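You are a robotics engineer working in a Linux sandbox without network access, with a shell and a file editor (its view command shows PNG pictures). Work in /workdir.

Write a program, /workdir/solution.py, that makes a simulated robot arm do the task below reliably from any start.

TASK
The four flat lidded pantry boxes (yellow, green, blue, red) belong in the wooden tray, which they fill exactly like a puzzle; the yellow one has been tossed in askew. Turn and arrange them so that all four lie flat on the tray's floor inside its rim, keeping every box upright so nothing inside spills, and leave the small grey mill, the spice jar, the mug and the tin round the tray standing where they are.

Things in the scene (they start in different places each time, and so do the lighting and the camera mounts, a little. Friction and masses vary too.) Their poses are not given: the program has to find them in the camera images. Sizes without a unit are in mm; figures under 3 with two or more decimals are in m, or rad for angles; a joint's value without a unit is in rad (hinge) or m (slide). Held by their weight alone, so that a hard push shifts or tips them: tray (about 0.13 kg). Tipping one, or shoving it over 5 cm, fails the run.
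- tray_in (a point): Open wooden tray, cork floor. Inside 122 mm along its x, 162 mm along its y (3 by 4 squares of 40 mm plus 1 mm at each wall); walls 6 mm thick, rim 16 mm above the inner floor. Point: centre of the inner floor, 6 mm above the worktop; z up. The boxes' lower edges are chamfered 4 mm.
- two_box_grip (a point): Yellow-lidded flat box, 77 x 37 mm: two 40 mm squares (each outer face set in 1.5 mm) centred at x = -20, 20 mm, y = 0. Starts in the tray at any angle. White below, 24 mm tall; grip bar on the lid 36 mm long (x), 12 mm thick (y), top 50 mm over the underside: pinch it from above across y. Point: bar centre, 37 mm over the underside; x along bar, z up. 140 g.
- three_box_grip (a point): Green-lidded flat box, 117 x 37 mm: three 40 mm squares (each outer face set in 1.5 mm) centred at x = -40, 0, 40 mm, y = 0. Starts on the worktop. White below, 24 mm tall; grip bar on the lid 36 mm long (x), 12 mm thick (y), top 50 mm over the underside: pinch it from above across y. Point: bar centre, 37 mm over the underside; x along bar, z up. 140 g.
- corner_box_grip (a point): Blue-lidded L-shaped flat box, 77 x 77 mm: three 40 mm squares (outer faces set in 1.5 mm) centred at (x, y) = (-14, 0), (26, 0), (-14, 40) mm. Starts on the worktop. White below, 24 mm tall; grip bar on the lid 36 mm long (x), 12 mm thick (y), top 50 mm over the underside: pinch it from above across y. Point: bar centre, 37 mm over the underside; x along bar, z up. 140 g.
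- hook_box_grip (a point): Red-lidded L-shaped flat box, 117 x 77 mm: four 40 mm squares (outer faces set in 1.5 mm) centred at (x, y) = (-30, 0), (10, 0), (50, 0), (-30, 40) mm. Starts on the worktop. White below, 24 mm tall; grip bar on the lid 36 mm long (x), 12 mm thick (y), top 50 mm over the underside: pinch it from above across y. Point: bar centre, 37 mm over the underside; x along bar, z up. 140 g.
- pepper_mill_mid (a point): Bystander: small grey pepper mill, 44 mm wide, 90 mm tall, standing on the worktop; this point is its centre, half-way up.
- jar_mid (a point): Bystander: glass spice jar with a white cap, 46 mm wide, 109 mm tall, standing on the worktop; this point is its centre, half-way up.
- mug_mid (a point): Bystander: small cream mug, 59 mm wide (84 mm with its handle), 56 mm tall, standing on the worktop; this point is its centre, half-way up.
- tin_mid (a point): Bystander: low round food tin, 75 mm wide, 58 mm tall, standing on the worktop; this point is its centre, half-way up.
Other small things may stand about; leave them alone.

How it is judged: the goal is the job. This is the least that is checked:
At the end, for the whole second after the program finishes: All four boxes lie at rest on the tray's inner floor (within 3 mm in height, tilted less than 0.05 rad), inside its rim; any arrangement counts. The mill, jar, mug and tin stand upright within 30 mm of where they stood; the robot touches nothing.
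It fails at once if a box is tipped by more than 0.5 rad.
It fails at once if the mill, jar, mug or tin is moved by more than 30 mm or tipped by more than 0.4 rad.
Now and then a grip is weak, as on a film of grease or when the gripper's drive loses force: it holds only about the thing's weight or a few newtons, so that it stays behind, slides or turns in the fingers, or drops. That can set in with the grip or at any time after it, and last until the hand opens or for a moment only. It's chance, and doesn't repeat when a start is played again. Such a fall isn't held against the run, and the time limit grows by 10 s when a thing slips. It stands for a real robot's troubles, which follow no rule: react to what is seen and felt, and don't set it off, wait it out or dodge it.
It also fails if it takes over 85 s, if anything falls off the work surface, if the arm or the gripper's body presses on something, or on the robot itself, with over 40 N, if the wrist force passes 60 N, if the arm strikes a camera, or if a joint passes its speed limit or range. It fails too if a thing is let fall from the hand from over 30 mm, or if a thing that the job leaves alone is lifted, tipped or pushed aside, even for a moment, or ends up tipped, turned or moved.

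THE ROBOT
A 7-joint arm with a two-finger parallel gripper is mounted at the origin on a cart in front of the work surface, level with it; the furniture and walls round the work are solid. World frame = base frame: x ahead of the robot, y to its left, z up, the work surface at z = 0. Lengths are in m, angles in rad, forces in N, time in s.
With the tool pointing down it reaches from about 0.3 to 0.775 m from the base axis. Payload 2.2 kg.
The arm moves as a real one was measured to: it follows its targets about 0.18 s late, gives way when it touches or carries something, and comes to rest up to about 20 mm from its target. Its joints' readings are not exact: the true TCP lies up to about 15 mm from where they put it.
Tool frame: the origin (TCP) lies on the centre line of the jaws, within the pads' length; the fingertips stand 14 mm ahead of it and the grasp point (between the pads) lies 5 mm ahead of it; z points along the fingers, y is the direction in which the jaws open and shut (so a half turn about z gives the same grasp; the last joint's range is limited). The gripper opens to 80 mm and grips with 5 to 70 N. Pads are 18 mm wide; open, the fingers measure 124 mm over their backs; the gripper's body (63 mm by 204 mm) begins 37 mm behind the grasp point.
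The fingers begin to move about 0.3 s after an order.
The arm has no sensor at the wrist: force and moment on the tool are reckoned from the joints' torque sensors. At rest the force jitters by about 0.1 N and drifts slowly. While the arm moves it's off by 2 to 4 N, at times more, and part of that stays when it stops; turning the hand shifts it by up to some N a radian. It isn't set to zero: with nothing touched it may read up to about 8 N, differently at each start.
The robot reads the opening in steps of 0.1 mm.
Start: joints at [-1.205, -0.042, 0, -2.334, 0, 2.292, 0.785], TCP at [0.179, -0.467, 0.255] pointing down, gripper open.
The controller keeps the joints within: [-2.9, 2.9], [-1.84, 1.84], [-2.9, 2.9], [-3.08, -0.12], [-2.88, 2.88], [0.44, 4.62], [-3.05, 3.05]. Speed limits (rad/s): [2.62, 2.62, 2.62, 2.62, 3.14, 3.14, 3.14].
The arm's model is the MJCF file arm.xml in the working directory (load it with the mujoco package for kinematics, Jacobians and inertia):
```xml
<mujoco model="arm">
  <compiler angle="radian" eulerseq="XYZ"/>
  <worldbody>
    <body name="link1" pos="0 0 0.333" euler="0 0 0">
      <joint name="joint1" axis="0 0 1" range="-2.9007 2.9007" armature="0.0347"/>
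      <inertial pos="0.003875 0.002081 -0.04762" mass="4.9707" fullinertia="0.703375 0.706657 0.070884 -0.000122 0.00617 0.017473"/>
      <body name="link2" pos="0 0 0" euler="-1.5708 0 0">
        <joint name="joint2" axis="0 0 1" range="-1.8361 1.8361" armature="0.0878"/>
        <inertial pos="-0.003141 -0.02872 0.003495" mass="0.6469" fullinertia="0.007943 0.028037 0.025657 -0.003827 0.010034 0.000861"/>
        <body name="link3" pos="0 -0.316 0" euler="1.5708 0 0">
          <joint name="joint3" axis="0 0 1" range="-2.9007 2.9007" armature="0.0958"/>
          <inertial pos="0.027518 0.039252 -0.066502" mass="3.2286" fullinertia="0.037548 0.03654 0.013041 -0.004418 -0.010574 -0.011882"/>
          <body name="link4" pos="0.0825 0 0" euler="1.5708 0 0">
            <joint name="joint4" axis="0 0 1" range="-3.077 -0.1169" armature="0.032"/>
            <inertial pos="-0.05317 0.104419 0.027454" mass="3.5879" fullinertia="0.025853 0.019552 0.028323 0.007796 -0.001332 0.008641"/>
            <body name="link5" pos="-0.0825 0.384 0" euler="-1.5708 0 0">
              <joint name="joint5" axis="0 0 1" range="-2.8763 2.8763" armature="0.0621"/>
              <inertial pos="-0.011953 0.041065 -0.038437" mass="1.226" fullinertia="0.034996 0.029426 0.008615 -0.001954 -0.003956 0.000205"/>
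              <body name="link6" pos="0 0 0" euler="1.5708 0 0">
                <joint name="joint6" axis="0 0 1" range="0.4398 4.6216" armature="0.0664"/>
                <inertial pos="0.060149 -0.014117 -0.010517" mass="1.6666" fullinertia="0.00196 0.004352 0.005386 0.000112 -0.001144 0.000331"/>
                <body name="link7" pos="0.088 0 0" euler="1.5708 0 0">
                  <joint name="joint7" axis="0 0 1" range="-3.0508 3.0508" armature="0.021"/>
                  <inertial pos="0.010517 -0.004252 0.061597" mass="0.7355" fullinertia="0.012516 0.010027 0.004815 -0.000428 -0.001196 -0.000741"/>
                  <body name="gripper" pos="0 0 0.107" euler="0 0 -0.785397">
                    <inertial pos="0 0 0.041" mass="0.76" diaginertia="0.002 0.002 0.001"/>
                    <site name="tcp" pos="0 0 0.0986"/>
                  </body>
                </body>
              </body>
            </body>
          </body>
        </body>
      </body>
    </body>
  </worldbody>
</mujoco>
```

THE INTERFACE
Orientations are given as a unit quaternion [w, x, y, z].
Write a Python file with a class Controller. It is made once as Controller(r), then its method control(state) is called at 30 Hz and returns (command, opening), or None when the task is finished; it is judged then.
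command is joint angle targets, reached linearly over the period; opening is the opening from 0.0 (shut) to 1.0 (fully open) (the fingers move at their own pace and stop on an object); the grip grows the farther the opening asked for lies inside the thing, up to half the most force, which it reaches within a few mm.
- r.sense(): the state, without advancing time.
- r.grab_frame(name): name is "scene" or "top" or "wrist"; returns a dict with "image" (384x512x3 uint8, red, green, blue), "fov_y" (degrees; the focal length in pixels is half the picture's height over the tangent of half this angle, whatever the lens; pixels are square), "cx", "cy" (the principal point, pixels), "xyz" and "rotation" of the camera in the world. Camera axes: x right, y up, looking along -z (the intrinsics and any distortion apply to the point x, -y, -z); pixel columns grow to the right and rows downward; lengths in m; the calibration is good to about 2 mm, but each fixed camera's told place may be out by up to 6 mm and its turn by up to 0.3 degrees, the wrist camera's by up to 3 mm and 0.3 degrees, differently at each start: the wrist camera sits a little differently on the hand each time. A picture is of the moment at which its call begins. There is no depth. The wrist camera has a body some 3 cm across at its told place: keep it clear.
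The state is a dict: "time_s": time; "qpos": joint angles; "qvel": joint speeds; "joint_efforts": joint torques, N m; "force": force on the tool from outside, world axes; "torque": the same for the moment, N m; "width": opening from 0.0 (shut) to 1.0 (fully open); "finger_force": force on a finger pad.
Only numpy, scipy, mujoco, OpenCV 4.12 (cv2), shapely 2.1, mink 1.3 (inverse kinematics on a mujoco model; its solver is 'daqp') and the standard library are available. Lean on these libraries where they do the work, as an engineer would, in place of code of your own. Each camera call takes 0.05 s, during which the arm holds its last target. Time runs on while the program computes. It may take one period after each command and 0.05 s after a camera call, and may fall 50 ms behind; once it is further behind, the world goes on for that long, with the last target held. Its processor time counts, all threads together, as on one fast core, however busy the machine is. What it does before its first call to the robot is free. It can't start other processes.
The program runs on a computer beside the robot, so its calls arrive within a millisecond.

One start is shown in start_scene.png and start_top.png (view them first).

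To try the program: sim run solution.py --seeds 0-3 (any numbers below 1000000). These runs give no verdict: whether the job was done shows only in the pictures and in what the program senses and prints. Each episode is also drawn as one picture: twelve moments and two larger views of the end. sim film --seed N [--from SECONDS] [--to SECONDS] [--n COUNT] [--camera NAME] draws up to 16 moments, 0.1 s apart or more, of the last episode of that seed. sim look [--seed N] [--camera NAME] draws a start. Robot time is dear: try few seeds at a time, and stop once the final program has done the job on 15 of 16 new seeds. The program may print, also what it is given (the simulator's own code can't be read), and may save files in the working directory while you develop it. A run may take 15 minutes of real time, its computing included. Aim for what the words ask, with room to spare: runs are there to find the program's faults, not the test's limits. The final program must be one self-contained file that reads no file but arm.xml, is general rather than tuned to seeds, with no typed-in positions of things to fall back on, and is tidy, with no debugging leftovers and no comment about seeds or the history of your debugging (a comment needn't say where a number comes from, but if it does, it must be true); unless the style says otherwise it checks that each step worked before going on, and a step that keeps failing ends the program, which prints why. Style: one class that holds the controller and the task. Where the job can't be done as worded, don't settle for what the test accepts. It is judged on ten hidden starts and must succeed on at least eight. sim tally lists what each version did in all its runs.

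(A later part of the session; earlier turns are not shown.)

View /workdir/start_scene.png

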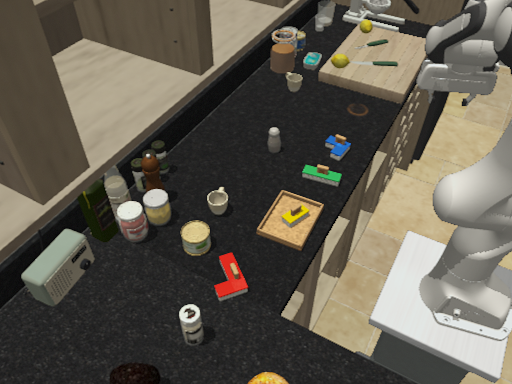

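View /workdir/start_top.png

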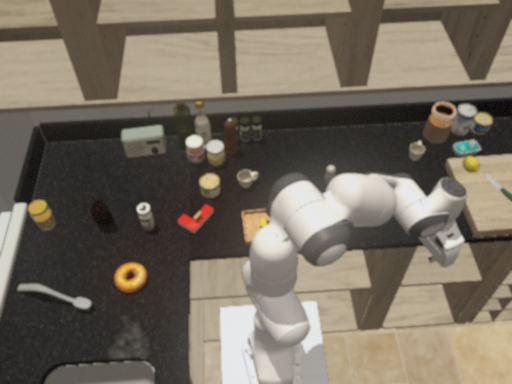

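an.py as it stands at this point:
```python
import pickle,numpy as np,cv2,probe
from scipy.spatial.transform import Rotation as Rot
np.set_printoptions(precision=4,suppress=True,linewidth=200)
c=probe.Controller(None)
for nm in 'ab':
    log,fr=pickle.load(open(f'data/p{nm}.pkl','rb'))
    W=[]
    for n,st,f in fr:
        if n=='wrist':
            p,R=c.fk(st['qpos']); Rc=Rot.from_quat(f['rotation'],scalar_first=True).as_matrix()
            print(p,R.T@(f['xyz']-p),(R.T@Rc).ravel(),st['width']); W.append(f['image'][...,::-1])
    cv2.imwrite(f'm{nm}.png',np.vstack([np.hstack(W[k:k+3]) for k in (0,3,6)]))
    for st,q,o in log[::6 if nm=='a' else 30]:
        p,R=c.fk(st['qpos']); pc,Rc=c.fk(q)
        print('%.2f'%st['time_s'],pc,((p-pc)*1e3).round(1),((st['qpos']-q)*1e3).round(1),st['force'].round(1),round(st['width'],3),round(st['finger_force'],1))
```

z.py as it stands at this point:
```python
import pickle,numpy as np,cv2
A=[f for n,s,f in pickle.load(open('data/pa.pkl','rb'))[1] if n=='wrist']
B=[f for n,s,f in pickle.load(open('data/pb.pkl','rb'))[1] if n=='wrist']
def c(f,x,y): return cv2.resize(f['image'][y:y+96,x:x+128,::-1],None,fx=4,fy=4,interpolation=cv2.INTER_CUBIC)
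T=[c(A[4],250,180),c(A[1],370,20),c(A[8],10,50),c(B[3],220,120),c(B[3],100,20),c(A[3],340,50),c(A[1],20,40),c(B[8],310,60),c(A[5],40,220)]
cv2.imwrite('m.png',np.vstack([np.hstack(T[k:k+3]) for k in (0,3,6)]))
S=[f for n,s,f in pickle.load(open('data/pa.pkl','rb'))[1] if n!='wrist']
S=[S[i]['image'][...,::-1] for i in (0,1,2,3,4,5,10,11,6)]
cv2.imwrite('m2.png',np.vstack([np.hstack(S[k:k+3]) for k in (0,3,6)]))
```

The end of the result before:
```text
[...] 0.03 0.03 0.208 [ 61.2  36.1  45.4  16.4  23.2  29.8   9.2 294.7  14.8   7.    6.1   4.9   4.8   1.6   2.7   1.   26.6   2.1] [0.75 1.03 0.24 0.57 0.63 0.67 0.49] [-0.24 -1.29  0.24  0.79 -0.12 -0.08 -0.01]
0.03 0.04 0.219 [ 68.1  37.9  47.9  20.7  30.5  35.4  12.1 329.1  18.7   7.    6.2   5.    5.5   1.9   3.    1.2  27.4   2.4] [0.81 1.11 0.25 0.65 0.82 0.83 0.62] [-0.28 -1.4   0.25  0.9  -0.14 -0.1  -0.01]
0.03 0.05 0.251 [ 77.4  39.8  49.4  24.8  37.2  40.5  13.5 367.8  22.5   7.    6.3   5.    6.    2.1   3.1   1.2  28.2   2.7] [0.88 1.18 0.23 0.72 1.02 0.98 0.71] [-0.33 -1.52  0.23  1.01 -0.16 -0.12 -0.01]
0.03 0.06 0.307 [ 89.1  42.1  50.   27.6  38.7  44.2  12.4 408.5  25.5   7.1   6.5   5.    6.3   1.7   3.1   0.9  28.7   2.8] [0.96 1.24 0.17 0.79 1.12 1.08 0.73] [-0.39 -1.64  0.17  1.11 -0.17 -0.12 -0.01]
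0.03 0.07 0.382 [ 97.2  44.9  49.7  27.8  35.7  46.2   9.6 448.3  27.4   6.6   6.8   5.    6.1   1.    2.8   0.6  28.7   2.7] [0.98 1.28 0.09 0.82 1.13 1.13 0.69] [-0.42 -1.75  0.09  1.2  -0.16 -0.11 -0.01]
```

```bash
cd /workdir; cat > solution.py <<'E'
"""Pack four flat pantry boxes into the tray that they fill like a puzzle.

The scene camera gives a rough map.  The wrist camera then measures each lid and
the tray by fitting their outlines.  A carried box is aligned to the tray from
pictures that show both, so that errors of the joint readings and of the camera
mount cancel.

Poses are 4x4 matrices.  A box's origin is on its underside below the bar's
centre, the tray's is at the centre of its underside, and the "hand" frame is the
TCP frame turned over so that its z points up.  Units are m, rad, N and s.
"""
from collections import deque
from itertools import product
from types import SimpleNamespace

import cv2
import mink
import mujoco
import numpy as np
import shapely
from scipy.spatial.transform import Rotation

DT = 1 / 30

# The things.
CELL = 0.040
SQUARES_MM = {
    "yellow": [(-20, 0), (20, 0)],
    "green": [(-40, 0), (0, 0), (40, 0)],
    "blue": [(-14, 0), (26, 0), (-14, 40)],
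    "red": [(-30, 0), (10, 0), (50, 0), (-30, 40)],
}
BOXES = tuple(SQUARES_MM)
BOX_INSET, BOX_HEIGHT, LID_THICKNESS, BAR_WIDTH = 0.0015, 0.024, 0.004, 0.012
BOX_WEIGHT = 0.140 * 9.81
TRAY_HALF = np.array([0.067, 0.087])
TRAY_WALL, TRAY_FLOOR, TRAY_RIM, TRAY_ROUNDING = 0.006, 0.006, 0.022, 0.002
LOW_THINGS, TALL_THINGS, TALL_RADIUS = 0.058, 0.109, 0.023

# The hand.
FULL_OPENING, PICK_OPENING, RELEASE_OPENING = 0.080, 0.030, 0.022
GRIP_HEIGHT = 0.044                     # TCP over the underside of a gripped box
LOOK_HEIGHT = 0.150                     # TCP over the worktop while the hand is empty
ENTRY_HEIGHT = BOX_HEIGHT + 0.006       # box over the tray's floor while it is aligned
HAND_PLAN = shapely.union(shapely.box(-0.032, -0.102, 0.032, 0.102),
                          shapely.Point(0.085, -0.011).buffer(0.018))   # body and camera
TURN_OVER = np.diag([1.0, -1.0, -1.0, 1.0])
WRIST_RANGE = 2.9

# Approximate model of the arm's own impedance controller and joint friction.
JOINT_STIFFNESS = np.diag([55.0, 33, 48, 21, 30, 28, 10])
JOINT_DAMPING = np.diag([6.0, 6, 5, 5, 2.2, 2.5, 1])
TOOL_STIFFNESS = np.diag([350.0] * 3 + [16] * 3)
TOOL_DAMPING = np.diag([31.0] * 3 + [2.1] * 3)
FRICTION = np.array([0.65, 1.1, 0.35, 0.8, 0.65, 0.65, 0.5])

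# How far a fit may stray from its guess: x, y, z and the turns about them.
ON_WORKTOP = np.array([0.015, 0.015, 1e-4, 1e-3, 1e-3, 0.1])
LEVEL = np.array([0.015, 0.015, 0.015, 0.002, 0.002, 0.1])
FREE = np.array([0.015, 0.015, 0.015, 0.1, 0.1, 0.1])
ROUGH = np.array([0.015, 0.015, 0.015, 0.03, 0.03, 0.1])
TRACKED = np.array([0.002, 0.002, 0.0005, 0.002, 0.002, 0.01])


class Controller:
    """The task is a generator that yields once per control period."""

    def __init__(self, r):
        cv2.setNumThreads(1)
        self.robot = r
        self.model = mujoco.MjModel.from_xml_path("arm.xml")
        self.data = mujoco.MjData(self.model)
        self.ik = mink.Configuration(self.model)
        self.ik_limits = [mink.ConfigurationLimit(self.model, min_distance_from_limits=0.08)]
        self.tool_task = mink.FrameTask("tcp", "site", position_cost=1, orientation_cost=0.5)
        self.elbow_task = mink.PostureTask(self.model, [0, 0, 0.1, 0, 0, 0, 0])
        self.elbow_task.set_target(np.zeros(7))

        self.outline = {name: self.box_outline(name) for name in BOXES}
        self.outline["tray"] = shapely.box(*-TRAY_HALF, *TRAY_HALF)
        self.edge_points = {name: self.sample_outline(name) for name in self.outline}
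        self.tilings = self.solve_puzzle()

        self.state = None
        self.hand = None                # measured pose of the hand
        self.target = None              # wanted pose of the hand
        self.references = deque(maxlen=5)
        self.forces = deque(maxlen=4)
        self.integral = np.zeros(7)
        self.opening = PICK_OPENING

        self.poses = {}                 # the tray and the boxes, as last seen
        self.tall = np.empty((0, 2))    # places where something tall stands
        self.placed = {}                # box name -> the squares it covers in the tray
        self.held = None                # pose of the carried box in the hand
        self.jaw_offset = 0.0           # y at which the wrist camera sees a pinched bar
        self.task = self.pack_tray()

    def control(self, state):
        self.state = state
        self.forces.append(state["force"][2])
        self.data.qpos[:] = state["qpos"]
        mujoco.mj_forward(self.model, self.data)
        tcp = self.data.site("tcp")
        self.hand = self.pose(*tcp.xpos)
        self.hand[:3, :3] = tcp.xmat.reshape(3, 3) @ TURN_OVER[:3, :3]
        if self.target is None:
            self.stay_here()
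        try:
            next(self.task)
        except StopIteration:
            return None
        except RuntimeError as reason:
            self.say(f"giving up: {reason}")
            return None
        return self.servo(), self.opening / FULL_OPENING

    def say(self, text):
        print(f"{self.state['time_s']:5.1f} s  {text}")

    # ------------------------------------------------------------------ the task

    def pack_tray(self):
        self.map_scene()
        yield from self.register_tray()
        attempts = dict.fromkeys(BOXES, 0)
        while len(self.placed) < len(BOXES):
            name, slot, flip = self.plan()
            attempts[name] += 1
            if attempts[name] > 5:
                raise RuntimeError(f"the {name} box is not in place after five attempts")
            if not (yield from self.pick(name, flip)):
                continue
            if (yield from self.carry(name, slot)):
                yield from self.insert(name, slot)
            yield from self.release()
            yield from self.inspect(name)
        self.say("all four boxes lie in the tray")

    def map_scene(self):
        """Find everything roughly with the scene camera."""
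        view = self.look("scene")
        for name in ("tray", *BOXES):
            self.poses[name] = self.find_in_scene(view, name, TRAY_FLOOR * (name == "yellow"))
            if self.poses[name] is None:
                raise RuntimeError(f"cannot find the {name} outline in the scene")
        self.tall = self.find_tall_things(view)

    def register_tray(self):
        """Measure the tray from the wrist and carry the rough map over to the arm's frame."""
        name, _, flip = self.plan()
        yield from self.travel(self.raised(self.above(name, flip), 0.02), self.target[2, 3])
        rough = self.poses["tray"]
        self.measure_tray(self.look("wrist"), tracked=False)
        shift = self.upright(self.poses["tray"]) @ np.linalg.inv(self.upright(rough))
        self.tall = self.transform(shift, self.tall)
        for name in BOXES:
            self.poses[name] = self.levelled(shift @ self.poses[name])

    def pick(self, name, flip):
        """Pinch a box's bar and lift it clear; tell whether it came along firmly."""
        self.opening = PICK_OPENING
        yield from self.travel(self.above(name, flip), self.look_height())
        expected = self.poses[name]
        box = self.locate_box(self.look("wrist"), name, expected)
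        if box is None:
            yield from self.find_lost(name)
            return False
        self.poses[name] = box
        if abs(self.yaw(np.linalg.inv(expected) @ box)) > 0.12:
            return False
        if self.tilt(box) > 0.6:
            raise RuntimeError(f"the {name} box has fallen over")

        grip = self.pose(yaw=flip) @ self.pose(y=-self.jaw_offset, z=GRIP_HEIGHT)
        if self.clearance(box @ grip) < -0.005:
            raise RuntimeError(f"no room for the hand at the {name} box")
        yield from self.move(box @ grip @ self.pose(z=0.04), box @ grip, max_force=12)
        yield from self.settle(0.0015)
        box = self.fit_box(self.look("wrist"), name, box)
        if box is None or abs((box @ grip)[2, 3] - self.hand[2, 3]) > 0.008:
            self.say(f"the fingers did not get round the {name} box's bar")
            return False
        if self.separation(box @ grip, self.target) > 0.0015:
            yield from self.move(box @ grip)

        self.opening = 0.0
        yield from self.wait(1.2, until=lambda: self.state["finger_force"] > 20)
        yield from self.wait(0.1)
        self.held = np.linalg.inv(self.hand) @ box
        if self.measure_held(self.look("wrist"), name):
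            start, pinched = self.target, self.held
            yield from self.move(self.raised(start, 0.018))
            yield from self.wait(0.1)
            if (self.measure_held(self.look("wrist"), name)
                    and self.separation(self.held, pinched) < 0.004):
                self.jaw_offset = self.transform(self.held, np.array([0, 0, GRIP_HEIGHT]))[1]
                return True
            yield from self.move(start, max_force=8)
        self.say(f"the {name} box is not held firmly; gripping again")
        yield from self.release()
        return False

    def carry(self, name, slot):
        """Bring the box over its slot, as low as is safe; tell whether it is still held."""
        goal = self.poses["tray"] @ slot @ np.linalg.inv(self.held)
        route = shapely.LineString([self.target[:2, 3], goal[:2, 3]])
        reach = np.linalg.norm(self.corners(name), axis=1).max() + TALL_RADIUS + 0.02
        passes_tall = shapely.dwithin(route, shapely.points(self.tall), reach).any()
        clear = TALL_THINGS + 0.028 if passes_tall else LOW_THINGS + 0.02
        goal[2, 3] = self.poses["tray"][2, 3] + GRIP_HEIGHT + LOW_THINGS + 0.02
        yield from self.travel(goal, self.poses["tray"][2, 3] + GRIP_HEIGHT + clear)
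        self.poses[name] = self.hand @ self.held
        return self.pinching()

    def insert(self, name, slot):
        """Lower the box into its slot.  Ends with the box on the floor or out of the fingers."""
        nudges = [(0, 0), (0, 0), (0.002, 0.002), (-0.002, -0.002), (0.002, -0.002), (-0.002, 0.002)]
        for nudge in nudges:
            aim = self.pose(*nudge) @ slot
            if (yield from self.align(name, self.raised(aim, ENTRY_HEIGHT))):
                entry = self.target
                if (yield from self.lower(name, aim)):
                    return
                if self.pinching():
                    self.say(f"the {name} box did not reach the floor; aligning again")
                    yield from self.move(entry)
            if not self.pinching():
                return
        raise RuntimeError(f"the {name} box does not go into its place")

    def align(self, name, aim):
        """Steer the held box to a pose in the tray's frame; tell whether it stayed in sight."""
        for _ in range(6):
            box = self.measure_held_in_tray(name)
            if box is None:
                yield from self.wait(0.2)
                return False
            error = self.transform(box, self.corners(name)) - self.transform(aim, self.corners(name))
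            if np.abs(error[:, :2]).max() < 0.0009 and np.abs(error[:, 2]).max() < 0.004:
                break
            yield from self.move(self.poses["tray"] @ aim @ np.linalg.inv(self.held), max_force=12)
            yield from self.settle(0.0007)
        return True

    def lower(self, name, aim):
        """Let the held box down to the tray's floor; tell whether it got there."""
        for _ in range(2):
            seat = self.poses["tray"] @ self.raised(aim, -0.001) @ np.linalg.inv(self.held)
            unhindered = yield from self.move(seat, pace=0.55, max_force=8)
            yield from self.wait(0.15)
            self.stay_here()
            box = self.measure_held_in_tray(name)
            if box is None:
                return False
            if box[2, 3] < TRAY_FLOOR + 0.003:
                return True
            if not unhindered:
                break
        return False

    def release(self):
        if not self.pinching():
            self.say("the box has slipped out of the fingers")
        self.opening = RELEASE_OPENING
        self.held = None
        if not (yield from self.wait(1.5, until=lambda: self.gap() > RELEASE_OPENING - 0.003)):
            raise RuntimeError("the fingers do not open")

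    def inspect(self, name):
        """Rise and check which boxes lie in a place that the puzzle allows."""
        yield from self.move(self.levelled(self.target, self.look_height()))
        yield from self.wait(0.1)
        view = self.look("wrist")
        self.measure_tray(view)
        for other in self.placed:
            box = self.fit_box(view, other, self.poses[other])
            if box is not None:
                self.poses[other] = box
        resting = self.levelled(self.poses[name], self.poses["tray"][2, 3] + TRAY_FLOOR)
        box = self.locate_box(view, name, resting)
        if box is None:
            yield from self.find_lost(name)
        else:
            self.poses[name] = box
        candidates, self.placed = [*self.placed, name], {}
        for other in candidates:
            squares = self.squares_under(other, 0.0065 if len(candidates) == len(BOXES) else 0.003)
            if squares:
                self.placed[other] = squares
            else:
                self.say(f"the {other} box is not in its place")
        self.say(f"in place: {', '.join(self.placed) or 'none'}")

    def find_lost(self, name):
        """Look for a box from higher up, and with the scene camera."""
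        here, tray = self.target, self.poses["tray"]
        for x, y in (here[:2, 3], tray[:2, 3], tray[:2, 3] - [0, 0.3]):
            post = self.pose(x, y, self.look_height() + 0.08, self.yaw(here))
            if abs(self.wrist_angle(post)) > WRIST_RANGE:
                post = self.pose(*post[:3, 3])
            yield from self.travel(post, post[2, 3])
            box = self.locate_box(self.look("wrist"), name, self.levelled(post, tray[2, 3]), 0.25)
            if box is None:
                box = self.find_in_scene(self.look("scene"), name, 0.0)
                box = box if box is None else self.levelled(box, tray[2, 3])
            if box is not None:
                self.poses[name] = box
                return
        raise RuntimeError(f"cannot find the {name} box lying upright")

    # ------------------------------------------------------------------ planning

    def solve_puzzle(self):
        """All tilings, each as {name: (squares covered, poses in the tray that cover them)}."""
        first = -CELL * np.array([1, 1.5])
        grid = set(product(range(3), range(4)))
        tilings = [{}]
        for name in BOXES:
            options = {}
            for yaw, cell in product(np.arange(4) * np.pi / 2, sorted(grid)):
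                centres = self.transform(self.pose(yaw=yaw), np.array(SQUARES_MM[name]) / 1000)
                origin = first + CELL * np.array(cell) - centres[0]
                squares = frozenset(map(tuple, np.rint((centres + origin - first) / CELL)))
                if squares <= grid:
                    options.setdefault(squares, []).append(self.pose(*origin, TRAY_FLOOR, yaw))
            tilings = [{**tiling, name: option} for tiling in tilings for option in options.items()
                       if not any(option[0] & taken for taken, _ in tiling.values())]
        return tilings

    def open_tilings(self):
        return [tiling for tiling in self.tilings
                if all(tiling[name][0] == squares for name, squares in self.placed.items())]

    def plan(self):
        """The next box of the cheapest tiling, its slot, and the hand's turn on its bar."""
        tray = self.poses["tray"]
        todo = sorted((name for name in BOXES if name not in self.placed),
                      key=lambda name: np.linalg.norm(self.poses[name][:2, 3] - tray[:2, 3]))
        plans = []
        for tiling in self.open_tilings():
            moves = [min(((self.move_cost(name, slot, flip), name, slot, flip)
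                          for slot, flip in product(tiling[name][1], (0, np.pi))),
                         key=lambda move: move[0]) for name in todo]
            plans.append((sum(move[0] for move in moves), moves[0][1:]))
        cost, first_move = min(plans, key=lambda plan: plan[0])
        if np.isinf(cost):
            raise RuntimeError("no arrangement is within the wrist's range and clear of the bystanders")
        return first_move

    def move_cost(self, name, slot, flip):
        """Penalise turning the wrist and bringing the hand near tall things."""
        start = self.poses[name] @ self.pose(yaw=flip)
        end = self.poses["tray"] @ slot @ self.pose(yaw=flip)
        angles = np.array([self.wrist_angle(start), self.wrist_angle(end)])
        room = np.array([self.clearance(start), self.clearance(end)])
        if np.abs(angles).max() > WRIST_RANGE - 0.08 or room[1] < 0:
            return np.inf
        turning = abs(angles[1] - angles[0]) + 0.4 * np.abs(angles - np.pi / 4).sum()
        return turning + 20 * np.sum(np.maximum(1 - room / 0.045, 0) ** 2)

    def clearance(self, hand):
        """Distance, seen from above, between the hand and the nearest tall thing."""
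        points = shapely.points(self.transform(np.linalg.inv(self.upright(hand)), self.tall))
        return shapely.distance(HAND_PLAN, points).min(initial=1.0) - TALL_RADIUS

    def squares_under(self, name, tolerance):
        """The squares of an open tiling on which the box lies flat, or None."""
        corners = self.corners(name)
        seen = self.transform(np.linalg.inv(self.poses["tray"]) @ self.poses[name], corners)
        for tiling in self.open_tilings():
            squares, slots = tiling[name]
            for slot in slots:
                if (np.abs(seen - self.transform(slot, corners)) < [tolerance, tolerance, 0.006]).all():
                    return squares
        return None

    def look_height(self):
        return self.poses["tray"][2, 3] + LOOK_HEIGHT

    def above(self, name, flip):
        return self.levelled(self.poses[name] @ self.pose(yaw=flip), self.look_height())

    def wrist_angle(self, hand):
        """The last joint's angle for a downward hand pose, with the elbow upright."""
        angle = np.pi / 4 + np.arctan2(hand[1, 3], hand[0, 3]) - self.yaw(hand)
        return (angle + np.pi) % (2 * np.pi) - np.pi

    # ------------------------------------------------------------------ motion

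    def servo(self):
        """Joint targets that make the lagging, sticking arm follow self.target."""
        self.tool_task.set_target(mink.SE3.from_matrix(self.target @ TURN_OVER))
        for _ in range(2):
            step = mink.solve_ik(self.ik, [self.tool_task, self.elbow_task], DT, "daqp",
                                 damping=1e-8, limits=self.ik_limits)
            self.ik.integrate_inplace(step, DT)
        ref = self.references
        ref.append(self.ik.q)
        speed = (1.5 * ref[-1] - 2 * ref[-2] + 0.5 * ref[-3]) / DT
        acceleration = (ref[-1] - 2 * ref[-2] + ref[-3]) / DT ** 2
        # A command takes three periods to act, so compare with the reference of then.
        error = ref[-4] - self.state["qpos"]
        speed_error = (ref[-3] - ref[-5]) / (2 * DT) - self.state["qvel"]

        jac, inertial = np.zeros((6, 7)), np.zeros(7)
        mujoco.mj_jacSite(self.model, self.data, jac[:3], jac[3:], self.model.site("tcp").id)
        mujoco.mj_mulM(self.model, self.data, inertial, acceleration)
        behind = np.tanh(error / 0.003)
        heading = np.tanh((ref[-1] - ref[-2]) / DT / 0.005)
        gain = 3 / (1 + (np.abs(speed[:6]).max() / 0.3) ** 2)
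        self.integral = np.clip(self.integral + gain * behind * DT, -3, 3)
        torque = (inertial
                  + (JOINT_DAMPING + jac.T @ TOOL_DAMPING @ jac) @ (speed + 0.7 * speed_error)
                  + FRICTION * (0.9 * heading + 0.3 * behind + self.integral)
                  + jac[2] * BOX_WEIGHT * (self.held is not None))
        lead = np.linalg.solve(JOINT_STIFFNESS + jac.T @ TOOL_STIFFNESS @ jac, torque)
        low, high = self.model.jnt_range.T
        return np.clip(ref[-1] + 0.8 * error + lead, low + 0.03, high - 0.03)

    def stay_here(self):
        """Make the present pose the target, so that the arm stops pushing."""
        self.target = self.hand
        self.ik.update(self.state["qpos"])
        self.references.extend([self.ik.q] * self.references.maxlen)

    def move(self, *waypoints, pace=1.0, max_force=np.inf):
        """Follow overlapping minimum-jerk legs through hand poses.

        Returns False if the hand was stopped by a push from below of over max_force.
        """
        points = np.array([self.to_coordinates(pose) for pose in (self.target, *waypoints)])
        legs = np.diff(points, axis=0)
        length, turn = np.linalg.norm(legs[:, :3], axis=1), np.abs(legs[:, 3])
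        lean = np.linalg.norm(legs[:, 4:], axis=1)
        times = np.max([0.15 + 2.1 * np.sqrt(length), 0.15 + turn, 0.9 * np.sqrt(turn),
                        1.5 * np.sqrt(lean)], axis=0) / pace
        starts = np.cumsum([0, *(times[:-1] - 0.4 * np.minimum(times[:-1], times[1:]))])
        resting_force = np.mean(self.forces)
        for t in np.arange(DT, starts[-1] + times[-1] + DT, DT):
            u = np.clip((t - starts) / times, 0, 1)
            self.target = self.from_coordinates(points[0] + u ** 3 * (10 - 15 * u + 6 * u ** 2) @ legs)
            yield
            if np.mean(self.forces) - resting_force > max_force:
                self.stay_here()
                return False
        return True

    def travel(self, goal, height):
        """Go up to a height, across, and down to the goal."""
        up, across = self.target.copy(), goal.copy()
        up[2, 3] = across[2, 3] = height
        yield from self.move(up, across, goal)
        yield from self.wait(0.1)

    def to_coordinates(self, hand):
        """Position, wrist angle and lean: a straight line in these keeps the wrist in range."""
        lean = Rotation.align_vectors(hand[:3, 2], [0, 0, 1])[0].as_rotvec()
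        return np.array([*hand[:3, 3], self.wrist_angle(hand), *lean[:2]])

    def from_coordinates(self, coordinates):
        x, y, z, wrist, *lean = coordinates
        hand = self.pose(x, y, z, np.pi / 4 + np.arctan2(y, x) - wrist)
        return self.displaced(hand, np.array([0, 0, 0, *lean, 0]))

    def wait(self, seconds, until=lambda: False):
        for _ in range(round(seconds / DT)):
            if until():
                return True
            yield
        return until()

    def settle(self, tolerance):
        yield from self.wait(0.1)
        yield from self.wait(0.6, until=lambda: self.separation(self.hand, self.target) < tolerance)

    def gap(self):
        return self.state["width"] * FULL_OPENING

    def pinching(self):
        return self.gap() > BAR_WIDTH / 2

    # ------------------------------------------------------------------ measuring

    def find_in_scene(self, view, name, height):
        """Search all of the worktop that the arm can reach."""
        match, guess = self.match_outline(view, name, self.pose(x=0.53, z=height), (0.27, 0.62))
        return self.fit_outline(view, name, guess, ON_WORKTOP, (4, 3))[0] if match > 0.4 else None

    def find_tall_things(self, view):
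        """Places on the dark worktop above which a grey or white column is seen."""
        x, y = np.meshgrid(np.arange(0.3, 0.8, 0.004), np.arange(-0.62, 0.62, 0.004))
        feet = np.dstack([x, y, np.zeros_like(x)])
        value = cv2.GaussianBlur(view.image, (3, 3), 0).max(axis=2)
        bright = value > 1.55 * np.nanmedian(self.sample(value, self.project(view, feet)))
        pale = bright & (np.ptp(view.image, axis=2) < 0.25 * value)
        pale = cv2.morphologyEx(pale.astype(np.float32), cv2.MORPH_CLOSE, np.ones((5, 5)))
        towards = view.position - self.poses["tray"][:3, 3]
        facing = self.pose(yaw=np.arctan2(towards[1], towards[0]))

        def share(mask, offsets):
            return np.nan_to_num(np.mean([self.sample(mask, self.project(view, feet + offset))
                                          for offset in self.transform(facing, np.array(offsets))], 0))

        column = share(pale, list(product([0], [-0.012, 0, 0.012], np.linspace(0, 0.1, 7))))
        bare = share((~bright).astype(np.float32),
                     [(0.034 * np.cos(a), 0.034 * np.sin(a), 0) for a in np.linspace(-1.5, 1.5, 7)])
        standing = ((column > 0.7) & (bare > 0.7)).astype(np.uint8)
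        centres = cv2.connectedComponentsWithStats(standing)[3][1:]
        return centres * 0.004 + feet[0, 0, :2]

    def measure_tray(self, view, tracked=True):
        """Update the tray's pose, and with it those of the boxes in it."""
        old = self.poses["tray"]
        new, support = self.fit_outline(view, "tray", old, TRACKED) if tracked else (old, 0)
        if support < 0.15:
            guess = self.match_outline(view, "tray", old, (0.17, 0.17), np.arange(-0.3, 0.31, 0.1))[1]
            new, support = self.fit_outline(view, "tray", guess, TRACKED if tracked else ROUGH,
                                            (30, 16, 8, 4, 3))
        if support < 0.15:
            raise RuntimeError("the wrist camera does not see the tray")
        for name in self.placed:
            self.poses[name] = new @ np.linalg.inv(old) @ self.poses[name]
        self.poses["tray"] = new

    def measure_held(self, view, name):
        """Update the box's pose in the hand, where it may have slid or swung between the pads."""
        if not self.pinching():
            return False
        for slide, swing in product((0, -0.01), (0, 0.2, -0.2, 0.4, -0.4)):
            slip = self.displaced(np.eye(4), np.array([0, 0, slide, 0, swing, 0]))
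            box = self.fit_box(view, name, self.hand @ slip @ self.held)
            if box is not None:
                self.poses[name], self.held = box, np.linalg.inv(self.hand) @ box
                return True
        return False

    def measure_held_in_tray(self, name):
        """The held box's pose relative to the tray, from one picture of both; None if it is gone."""
        view = self.look("wrist")
        if not self.measure_held(view, name):
            return None
        self.measure_tray(view)
        return np.linalg.inv(self.poses["tray"]) @ self.poses[name]

    def locate_box(self, view, name, guess, radius=0.16):
        """Pose of a box that is at the guess or lies, perhaps tilted, somewhere round it."""
        box = self.fit_box(view, name, guess, 0.6)
        if box is not None:
            return box
        leans = [(0, 0), (0.3, 0), (-0.3, 0), (0, 0.3), (0, -0.3)]
        for rise in (0, 0.02, 0.04):
            plane = self.levelled(guess, self.poses["tray"][2, 3] + rise)
            match, flat = self.match_outline(view, name, plane, (radius, radius))
            for lean in leans if match > 0.25 else ():
                tilted = flat @ self.displaced(np.eye(4), np.array([0, 0, 0, *lean, 0.0]))
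                box = self.fit_box(view, name, tilted, 0.55)
                if box is not None:
                    return box
        return None

    def fit_box(self, view, name, guess, min_support=0.3):
        """Fit a lid, taking it as level unless it clearly is not; None if it does not fit."""
        box, support = self.fit_outline(view, name, guess, FREE)
        level, level_support = self.fit_outline(view, name, self.levelled(box), LEVEL, (4, 3))
        if self.tilt(box) < 0.04 or level_support > support - 0.015 and self.tilt(box) < 0.1:
            box = level
        return box if support > min_support and self.spill(view, name, box) < 0.03 else None

    # ------------------------------------------------------------------ image processing

    def look(self, camera):
        frame = self.robot.grab_frame(camera)
        image = frame["image"].astype(np.float32)
        axes = Rotation.from_quat(frame["rotation"], scalar_first=True).as_matrix()
        return SimpleNamespace(image=image, position=np.array(frame["xyz"]),
                               axes=axes @ TURN_OVER[:3, :3],
                               focal=len(image) / 2 / np.tan(np.radians(frame["fov_y"]) / 2),
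                               centre=np.array([frame["cx"], frame["cy"]]))

    @staticmethod
    def project(view, points):
        local = (points - view.position) @ view.axes
        return view.focal * local[..., :2] / np.maximum(local[..., 2:], 1e-3) + view.centre

    @staticmethod
    def sample(image, pixels):
        """Interpolate an image at a grid of pixels; NaN outside it."""
        return cv2.remap(image, pixels.astype(np.float32), None, cv2.INTER_LINEAR,
                         borderValue=(np.nan,) * 3)

    def colour(self, name, pixels):
        """Positive where pixels have the thing's colour, in light or in shade."""
        r, g, b = np.moveaxis(pixels, -1, 0)
        if name == "yellow":
            return np.minimum(g - b - 0.4 * r, 3 * (r - 0.8 * g))
        if name == "green":
            return np.minimum(g - 1.3 * r, 2 * (g - 1.12 * b))
        if name == "blue":
            return np.minimum(b - 1.6 * r, 3 * (b - 1.12 * g))
        if name == "red":
            return r - 2.1 * np.maximum(g, b)
        lid = np.maximum(self.colour("yellow", pixels), self.colour("red", pixels)) > 0
        return np.where(lid, 0, r - 1.1 * b)

    def match_outline(self, view, name, plane, half_size, yaws=None):
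        """Template search in a rectified view of a plane; returns the match (up to 1) and pose."""
        step = 0.003
        if yaws is None:
            yaws = np.radians(np.arange(-180, 180, 9) if name in ("blue", "red") else np.arange(-90, 90, 9))
        x, y = np.meshgrid(*(np.arange(-half, half, step) for half in half_size))
        z = np.full_like(x, TRAY_RIM * 0.7 if name == "tray" else BOX_HEIGHT)
        pixels = self.project(view, self.transform(plane, np.dstack([x, y, z])))
        mask = (self.colour(name, self.sample(view.image, pixels)) > 8).astype(np.float32)
        corners = self.corners(name)[:, :2] / step
        half = int(np.linalg.norm(corners, axis=1).max()) + 5
        results = []
        for yaw in yaws:
            shape = np.zeros((2 * half + 1,) * 2, np.float32)
            polygon = 16 * (self.transform(self.pose(yaw=yaw), corners) + half)
            cv2.fillPoly(shape, [np.rint(polygon).astype(np.int32)], 1, shift=4)
            template = (2 * shape - cv2.dilate(shape, np.ones((7, 7)))) / shape.sum()
            response = cv2.filter2D(mask, -1, template, borderType=cv2.BORDER_CONSTANT)
            best = response.argmax()
            results.append((response.flat[best], x.flat[best], y.flat[best], 0, yaw))
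        match, *place = max(results)
        return match, plane @ self.pose(*place)

    def fit_outline(self, view, name, guess, freedom, reaches=(20, 12, 6, 3)):
        """Move a pose until its outline lies on the picture's edges, searching ever closer.

        Returns the pose and the share of the outline that was found within a pixel,
        which is zero unless edges of both directions were found.
        """
        pose = guess
        outward = self.edge_points[name][1]
        along = np.cross([0, 0, 1], outward)
        for reach in reaches:
            points, side_seen, trust = self.silhouette(view, name, pose)
            pixels = self.project(view, self.transform(pose, points))
            tangents = self.project(view, self.transform(pose, points + 1e-3 * along)) - pixels
            normals = tangents[:, ::-1] * [-1, 1] / np.linalg.norm(tangents, axis=1, keepdims=True)
            edges, found = self.find_edges(view, name, pixels, normals, side_seen, reach)

            def misfit(candidate):
                return np.sum((self.project(view, self.transform(candidate, points)) - edges) * normals, 1)

            for scale in reach / np.array([3, 4, 6]):
                residual = misfit(pose)
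                jac = np.transpose([(misfit(self.displaced(pose, d)) - residual) / 1e-5
                                    for d in np.eye(6) * 1e-5])
                weight = found * trust * 3 / reach / np.hypot(1, residual / scale)
                strayed = np.r_[pose[:3, 3] - guess[:3, 3],
                                cv2.Rodrigues(pose[:3, :3] @ guess[:3, :3].T)[0].ravel()]
                step = np.linalg.lstsq(np.vstack([jac * weight[:, None], np.diag(1 / freedom)]),
                                       -np.r_[residual * weight, strayed / freedom], rcond=None)[0]
                pose = self.displaced(pose, step)
        close = found & (np.abs(misfit(pose)) < 1)
        return pose, close.mean() * (np.abs(outward[close, :2]).sum(axis=0).min() >= 5)

    def silhouette(self, view, name, pose):
        """Points where the thing's colour ends, whether its side shows there, and their weights."""
        points, outward = self.edge_points[name]
        points = points.copy()
        eye = self.transform(np.linalg.inv(pose), view.position)
        outside = np.sum((eye - points) * outward, axis=1)
        side_seen = outside > 0
        trust = np.where(side_seen, 0.6, 1.0)
        if name == "tray":
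            points[:, 2] = np.where(side_seen, TRAY_ROUNDING, TRAY_RIM - TRAY_ROUNDING)
            points -= TRAY_ROUNDING * outward
            grazing = np.cross(np.cross([0, 0, 1], outward), eye - points)
            points += TRAY_ROUNDING * grazing / np.linalg.norm(grazing, axis=1, keepdims=True)
            trust[side_seen & (outside < 0.012)] = 0.15     # top and bottom edge blur into one
        else:
            points[:, 2] = BOX_HEIGHT - LID_THICKNESS * side_seen
        return points, side_seen, trust

    def find_edges(self, view, name, pixels, normals, side_seen, reach):
        """Along each normal, the sub-pixel place where the thing's colour ends, and if there is one."""
        offsets = np.arange(-reach - 4, reach + 4.1, 0.5)
        strips = self.sample(view.image, pixels[:, None] + offsets[:, None] * normals[:, None])
        colour = self.colour(name, strips)
        inner, outer = np.s_[:, :-12], np.s_[:, 12:]        # three pixels to either side
        crossing = (colour[inner] > 8) & (colour[outer] < 6)
        if name == "tray":
            signal = strips[..., 0]
            crossing &= (strips.max(axis=2)[outer] < 80) & (signal[inner] > signal[outer] + 30)
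        else:
            # A lid's side is lit like the white wall below it, so only saturation tells them apart.
            saturation = np.ptp(strips, axis=2) / (strips.max(axis=2) + 1)
            signal = np.where(side_seen[:, None], 100 * saturation, np.ptp(strips, axis=2))
            if name == "yellow":
                signal = np.where(side_seen[:, None], signal, colour + 0.15 * strips[..., 0])
        fall = np.nan_to_num(signal[:, 5:-7] - signal[:, 7:-5])
        strength = np.where(crossing, fall, 0)[:, 2:-2]
        window = strength.argmax(axis=1)[:, None] + np.arange(5)
        weights = np.maximum(np.take_along_axis(fall, window, axis=1), 1e-3) ** 2
        offset = np.average(offsets[window + 6], weights=weights, axis=1)
        return pixels + offset[:, None] * normals, strength.max(axis=1) > 2

    def spill(self, view, name, box):
        """The share of the lid's colour patch that lies outside the fitted lid."""
        lid = np.zeros(view.image.shape[:2], np.uint8)
        for height in (BOX_HEIGHT, BOX_HEIGHT - LID_THICKNESS):
            polygon = self.project(view, self.transform(box, self.corners(name) + [0, 0, height]))
            cv2.fillPoly(lid, [np.rint(polygon).astype(np.int32)], 1)
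        lid = cv2.dilate(lid, np.ones((5, 5))) > 0
        mask = self.colour(name, view.image) > 8
        labels = cv2.connectedComponents(mask.astype(np.uint8))[1]
        inside = labels[lid & mask]
        return 1 - len(inside) / max(np.bincount(labels[mask])[np.unique(inside)].sum(), 1)

    # ------------------------------------------------------------------ geometry

    @staticmethod
    def box_outline(name):
        squares = shapely.buffer(shapely.points(SQUARES_MM[name]), 1000 * CELL / 2, cap_style="square")
        shape = shapely.union_all(squares).buffer(-1000 * BOX_INSET, join_style="mitre").simplify(0.1)
        return shapely.orient_polygons(shapely.transform(shape, lambda points: points / 1000))

    def corners(self, name):
        return shapely.get_coordinates(shapely.force_3d(self.outline[name]), include_z=True)[:-1]

    def sample_outline(self, name):
        """Points about 3 mm apart on an outline, away from its corners, and their outward normals."""
        corners = self.corners(name)
        margin = 0.009 if name == "tray" else 0.003
        points, normals = [], []
        for start, end in zip(corners, np.roll(corners, -1, axis=0)):
            length = np.linalg.norm(end - start)
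            direction = (end - start) / length
            for distance in np.linspace(margin, length - margin, int(length / 0.003)):
                points.append(start + distance * direction)
                normals.append(np.cross(direction, [0, 0, 1]))
        return np.array(points), np.array(normals)

    @staticmethod
    def pose(x=0.0, y=0.0, z=0.0, yaw=0.0):
        c, s = np.cos(yaw), np.sin(yaw)
        return np.array([[c, -s, 0, x], [s, c, 0, y], [0, 0, 1, z], [0, 0, 0, 1]])

    @staticmethod
    def transform(pose, points):
        """Apply a pose to points in space, or its planar part to points in the plane."""
        n = points.shape[-1]
        return points @ pose[:n, :n].T + pose[:n, 3]

    @staticmethod
    def displaced(pose, change):
        """A pose shifted by change[:3] and turned about its own origin by change[3:]."""
        result = pose.copy()
        result[:3, 3] += change[:3]
        result[:3, :3] = cv2.Rodrigues(change[3:].astype(float))[0] @ pose[:3, :3]
        return result

    @staticmethod
    def yaw(pose):
        return np.arctan2(pose[1, 0] - pose[0, 1], pose[0, 0] + pose[1, 1])

    def raised(self, pose, height):
        return self.pose(z=height) @ pose

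    def upright(self, pose):
        return self.pose(*pose[:3, 3], self.yaw(pose))

    def levelled(self, pose, height=None):
        """A pose made parallel to the tray, which shows the true level, optionally at a new height."""
        tray = self.poses["tray"]
        result = tray @ self.upright(np.linalg.inv(tray) @ pose)
        if height is not None:
            result[2, 3] = height
        return result

    def tilt(self, pose):
        return np.arccos(np.clip(pose[:3, 2] @ self.poses["tray"][:3, 2], -1, 1))

    def separation(self, first, second):
        """The largest distance between corresponding points 5 cm out from two poses."""
        probes = 0.05 * np.array([[1, 0, 0], [-1, 0, 0], [0, 1, 0], [0, -1, 0]])
        return np.linalg.norm(self.transform(first, probes) - self.transform(second, probes), axis=1).max()
E
cat > devtail.py <<'E'

import pickle, time, sys, traceback
Base = Controller
class Controller(Base):
    def __init__(s, r):
        s.rec=[]; s.log=[]; s.txt=[]; s.tag='%d'%(time.time()*1e4%1e10); super().__init__(r); print('tag',s.tag)
    def f(s,T): return 'None' if T is None else ' '.join('%.1f'%x for x in T[:3,3]*1e3)+' | '+' '.join('%.0f'%x for x in Rotation.from_matrix(T[:3,:3]).as_euler('zxy')*1e3)
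    def n(s,t): s.txt.append('%.2f %s'%(s.state['time_s'],t))
    def say(s,t): s.n('## '+t); super().say(t)
    def look(s,c):
        v=super().look(c); d=dict(vars(v)); d['image']=cv2.imencode('.png',v.image.astype(np.uint8),[cv2.IMWRITE_PNG_COMPRESSION,0])[1]
        s.rec.append(dict(t=s.state['time_s'],view=d,hand=s.hand,poses=dict(s.poses),held=s.held,fits=[])); s.n('look %d %s'%(len(s.rec)-1,sys._getframe(1).f_code.co_name+'<'+sys._getframe(2).f_code.co_name)); return v
    def fit_outline(s,v,name,g,fr,*a):
        T,k=super().fit_outline(v,name,g,fr,*a); s.rec[-1]['fits'].append((name,T,k)); s.n('    fit %s %s  %.2f'%(name,s.f(T),k)); return T,k
    def spill(s,*a):
        x=super().spill(*a)
        if x>.01: s.n('    spill %.3f'%x)
        return x
    def plan(s):
        o=super().plan(); s.slot=o[1]; s.n('plan %s %s flip %.1f room %.0f %.0f'%(o[0],s.f(o[1]),o[2],1e3*s.clearance(s.poses[o[0]]@s.pose(yaw=o[2])),1e3*s.clearance(s.poses['tray']@o[1]@s.pose(yaw=o[2])))); return o
    def measure_held(s,v,n):
        o=super().measure_held(v,n); s.n('  held %s %s gap %.1f ff %.1f'%(o,s.f(s.held),s.gap()*1e3,s.state['finger_force'])); return o
    def measure_held_in_tray(s,n):
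        o=super().measure_held_in_tray(n)
        if o is not None: s.n('  rel %s F %s'%(s.f(np.linalg.inv(s.slot)@o),s.state['force'].round(1)))
        return o
    def squares_under(s,n,t):
        B=np.linalg.inv(s.poses['tray'])@s.poses[n]; sl=min((x for T in s.tilings for x in T[n][1]),key=lambda x:s.separation(x,B))
        s.n('  final %s %s'%(n,s.f(np.linalg.inv(sl)@B))); return super().squares_under(n,t)
    def control(s,st):
        try: o=super().control(st)
        except Exception: print(traceback.format_exc()); o=None
        s.log.append((st,s.hand,s.target,s.opening,s.held is not None))
        if o is None or st['time_s']>84 and len(s.log)%90==0:
            pickle.dump((s.rec,s.log,s.tall),open('data/r%s.pkl'%s.tag,'wb')); open('data/r%s.txt'%s.tag,'w').write('\n'.join(s.txt)+'\n')
        return o
E
cat > go.sh <<'E'
cat solution.py devtail.py $2 > dev.py; sim run dev.py --seeds $1 > out.txt; grep -v -e '^ *tag' -e printed: out.txt
awk '/^seed [0-9]+:/{s=$2+0} /^ *tag/{print s,$2}' out.txt | while read s t; do mv data/r$t.pkl data/s$s.pkl; mv data/r$t.txt data/s$s.txt; done
E
cat > off.py <<'E'
from solution import *
import pickle,time
np.set_printoptions(precision=1,suppress=True,linewidth=200)
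class R:
    def grab_frame(s,n): return s.f
r=R();c=Controller(r);print(len(c.tilings));out=[]
F=lambda T:(T[:3,3]*1e3,Rotation.from_matrix(T[:3,:3]).as_euler('zxy')*1e3)
for nm in 'ab':
    log,fr=pickle.load(open(f'data/p{nm}.pkl','rb'));r.f=fr[0][2];t=time.time();c.map_scene();print(time.time()-t);t=time.time();c.plan();print(time.time()-t)
    r.f=fr[8][2];c.measure_tray(c.look(0),False);print(F(c.poses['tray']))
    for n in BOXES:
      for i,(cam,st,f) in enumerate(fr):
        if cam!='wrist':continue
        r.f=f;v=c.look(0);t=time.time();b=c.locate_box(v,n,c.poses[n]);t=time.time()-t
        if b is not None:
            T,k=c.fit_outline(v,n,b,FREE);print(n,i,*F(b),*F(T),'%.2f %.3f'%(k,t))
f0=pickle.load(open(f'data/pa.pkl','rb'))[1][0][2]
for i in range(1,7):
    im=cv2.imread(f'pics/look_{i}.png');r.f=dict(f0,image=im[...,::-1]);c.map_scene();v=c.look(0);print((c.tall*1e3).round().tolist())
    for p in c.tall: cv2.line(im,*[tuple(c.project(v,np.r_[p,z]).astype(int)) for z in (0,.1)],(255,0,255),1)
    for n,T in c.poses.items(): cv2.polylines(im,[c.project(v,c.transform(T,c.corners(n)+[0,0,.023])).round().astype(np.int32)],True,(255,255,0))
    out.append(im)
cv2.imwrite('m.png',np.vstack([np.hstack(out[:3]),np.hstack(out[3:])]))
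E
python off.py
```

View /workdir/m.png

```text
24
0.49357032775878906
0.018989086151123047
(array([458. , -19.7,   7.2]), array([-260.4,  -14.2,  -18.7]))
yellow 8 [461.8 -13.8  11.5] [590.6 -14.1 -18.8] [462.8 -13.8  12.7] [584.7  -8.7 -64.3] 1.00 0.037
yellow 10 [460.2 -11.3  11. ] [590.6 -14.1 -18.8] [460.9 -11.4  11.7] [586.6 -14.7 -43.8] 1.00 0.037
yellow 12 [463.4 -13.6  10.3] [586.  -14.1 -18.5] [463.1 -13.2  10.4] [582.3   1.7  -3.4] 0.80 0.036
yellow 14 [461.6  -8.2  11.2] [587.  -14.1 -18.8] [461.8  -7.7  10.6] [583.8  -3.5 -27.1] 1.00 0.037
yellow 16 [461.5 -13.3  11.6] [590.6 -14.1 -18.9] [462.9 -13.3  13.2] [583.8  -5.7 -76.5] 1.00 0.037
green 19 [482.9 402.5   7.4] [916.2  10.2 -59.9] [483.  402.4   7.5] [915.4   8.  -64.4] 0.99 0.013
green 22 [480.  404.3   3.8] [935.6 -14.1 -18.7] [480.3 404.3   4.1] [930.9  -8.  -27.7] 0.71 0.014
blue 5 [ 491.2 -234.7    6.7] [817.2 -14.3 -18.6] [ 491.1 -235.3    7.3] [819.6 -38.6  -5.3] 0.77 0.058
red 5 [ 465.6 -411.6   12.3] [-1971.    -14.    -18.7] [ 465.2 -410.3   13.9] [-1970.5    15.6    -2. ] 0.83 0.069
0.4862532615661621
0.01948070526123047
(array([453.4, -22.4,   8.3]), array([ 35.7, -20.9, -17.9]))
yellow 5 [441.3 -38.3   3.9] [-1549.2  -248.4    37.5] [441.2 -36.6   3.5] [-1558.   -221.4    45. ] 0.64 0.098
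yellow 8 [444.6 -25.   10.7] [-1598.7   -20.9   -18. ] [445.6 -24.9  11.2] [-1597.9   -20.5   -65.4] 1.00 0.011
yellow 10 [443.3 -22.9  11.1] [-1596.6   -20.9   -18. ] [443.8 -22.7  11.3] [-1598.8   -11.8   -36.1] 0.81 0.011
yellow 12 [443.8 -23.4  11.1] [-1601.3   -20.8   -17.9] [443.9 -23.2  11.4] [-1601.3   -14.7   -23.2] 0.93 0.011
yellow 14 [443.1 -23.   12.5] [-1602.    -20.9   -17.9] [443.4 -22.7  12.1] [-1599.9   -10.6   -25.7] 1.00 0.012
yellow 16 [444.6 -24.6  11.1] [-1599.8   -20.9   -18. ] [445.7 -24.5  11.6] [-1599.8   -20.3   -71.7] 1.00 0.011
green 19 [485.5 215.2   7.5] [ 88.3 -20.8 -17.8] [485.4 216.3   7.9] [ 90.5  31.5 -16.6] 0.99 0.013
green 22 [483.2 214.1   4.1] [ 89.  -21.  -17.9] [483.3 214.5   4.6] [ 95.9  -6.8 -33.4] 0.74 0.014
blue 5 [ 452.5 -233.9    6.9] [2854.5  -21.   -18. ] [ 453.  -233.7    7.3] [2854.1  -11.5  -43.7] 0.97 0.012
red 19 [484.6 400.   12. ] [-1315.1   -20.8   -18.1] [484.8 400.1  11.8] [-1314.9   -18.6   -24. ] 1.00 0.017
red 22 [483.3 401.   10.4] [-1315.4   -20.4   -17.8] [483.5 401.4  10. ] [-1315.     -4.7   -23.7] 0.78 0.019
[[689.0, -612.0], [594.0, -292.0], [622.0, 49.0], [432.0, 202.0], [449.0, 175.0], [775.0, 221.0], [791.0, 450.0]]
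[[733.0, -604.0], [719.0, -572.0], [615.0, -172.0], [647.0, 6.0], [439.0, 246.0], [781.0, 263.0], [305.0, 266.0]]
[[714.0, -613.0], [703.0, -596.0], [426.0, -374.0], [622.0, 13.0], [780.0, 230.0], [306.0, 253.0], [635.0, 263.0]]
[[717.0, -612.0], [705.0, -588.0], [627.0, -223.0], [464.0, 217.0], [778.0, 231.0], [302.0, 239.0], [616.0, 297.0], [794.0, 465.0]]
[[690.0, -606.0], [680.0, -583.0], [669.0, -559.0], [605.0, -283.0], [762.0, 239.0], [597.0, 297.0], [792.0, 368.0], [438.0, 405.0], [782.0, 472.0]]
[[728.0, -617.0], [719.0, -593.0], [707.0, -568.0], [606.0, 12.0], [764.0, 248.0], [732.0, 244.0], [593.0, 287.0], [410.0, 406.0], [778.0, 484.0]]
```

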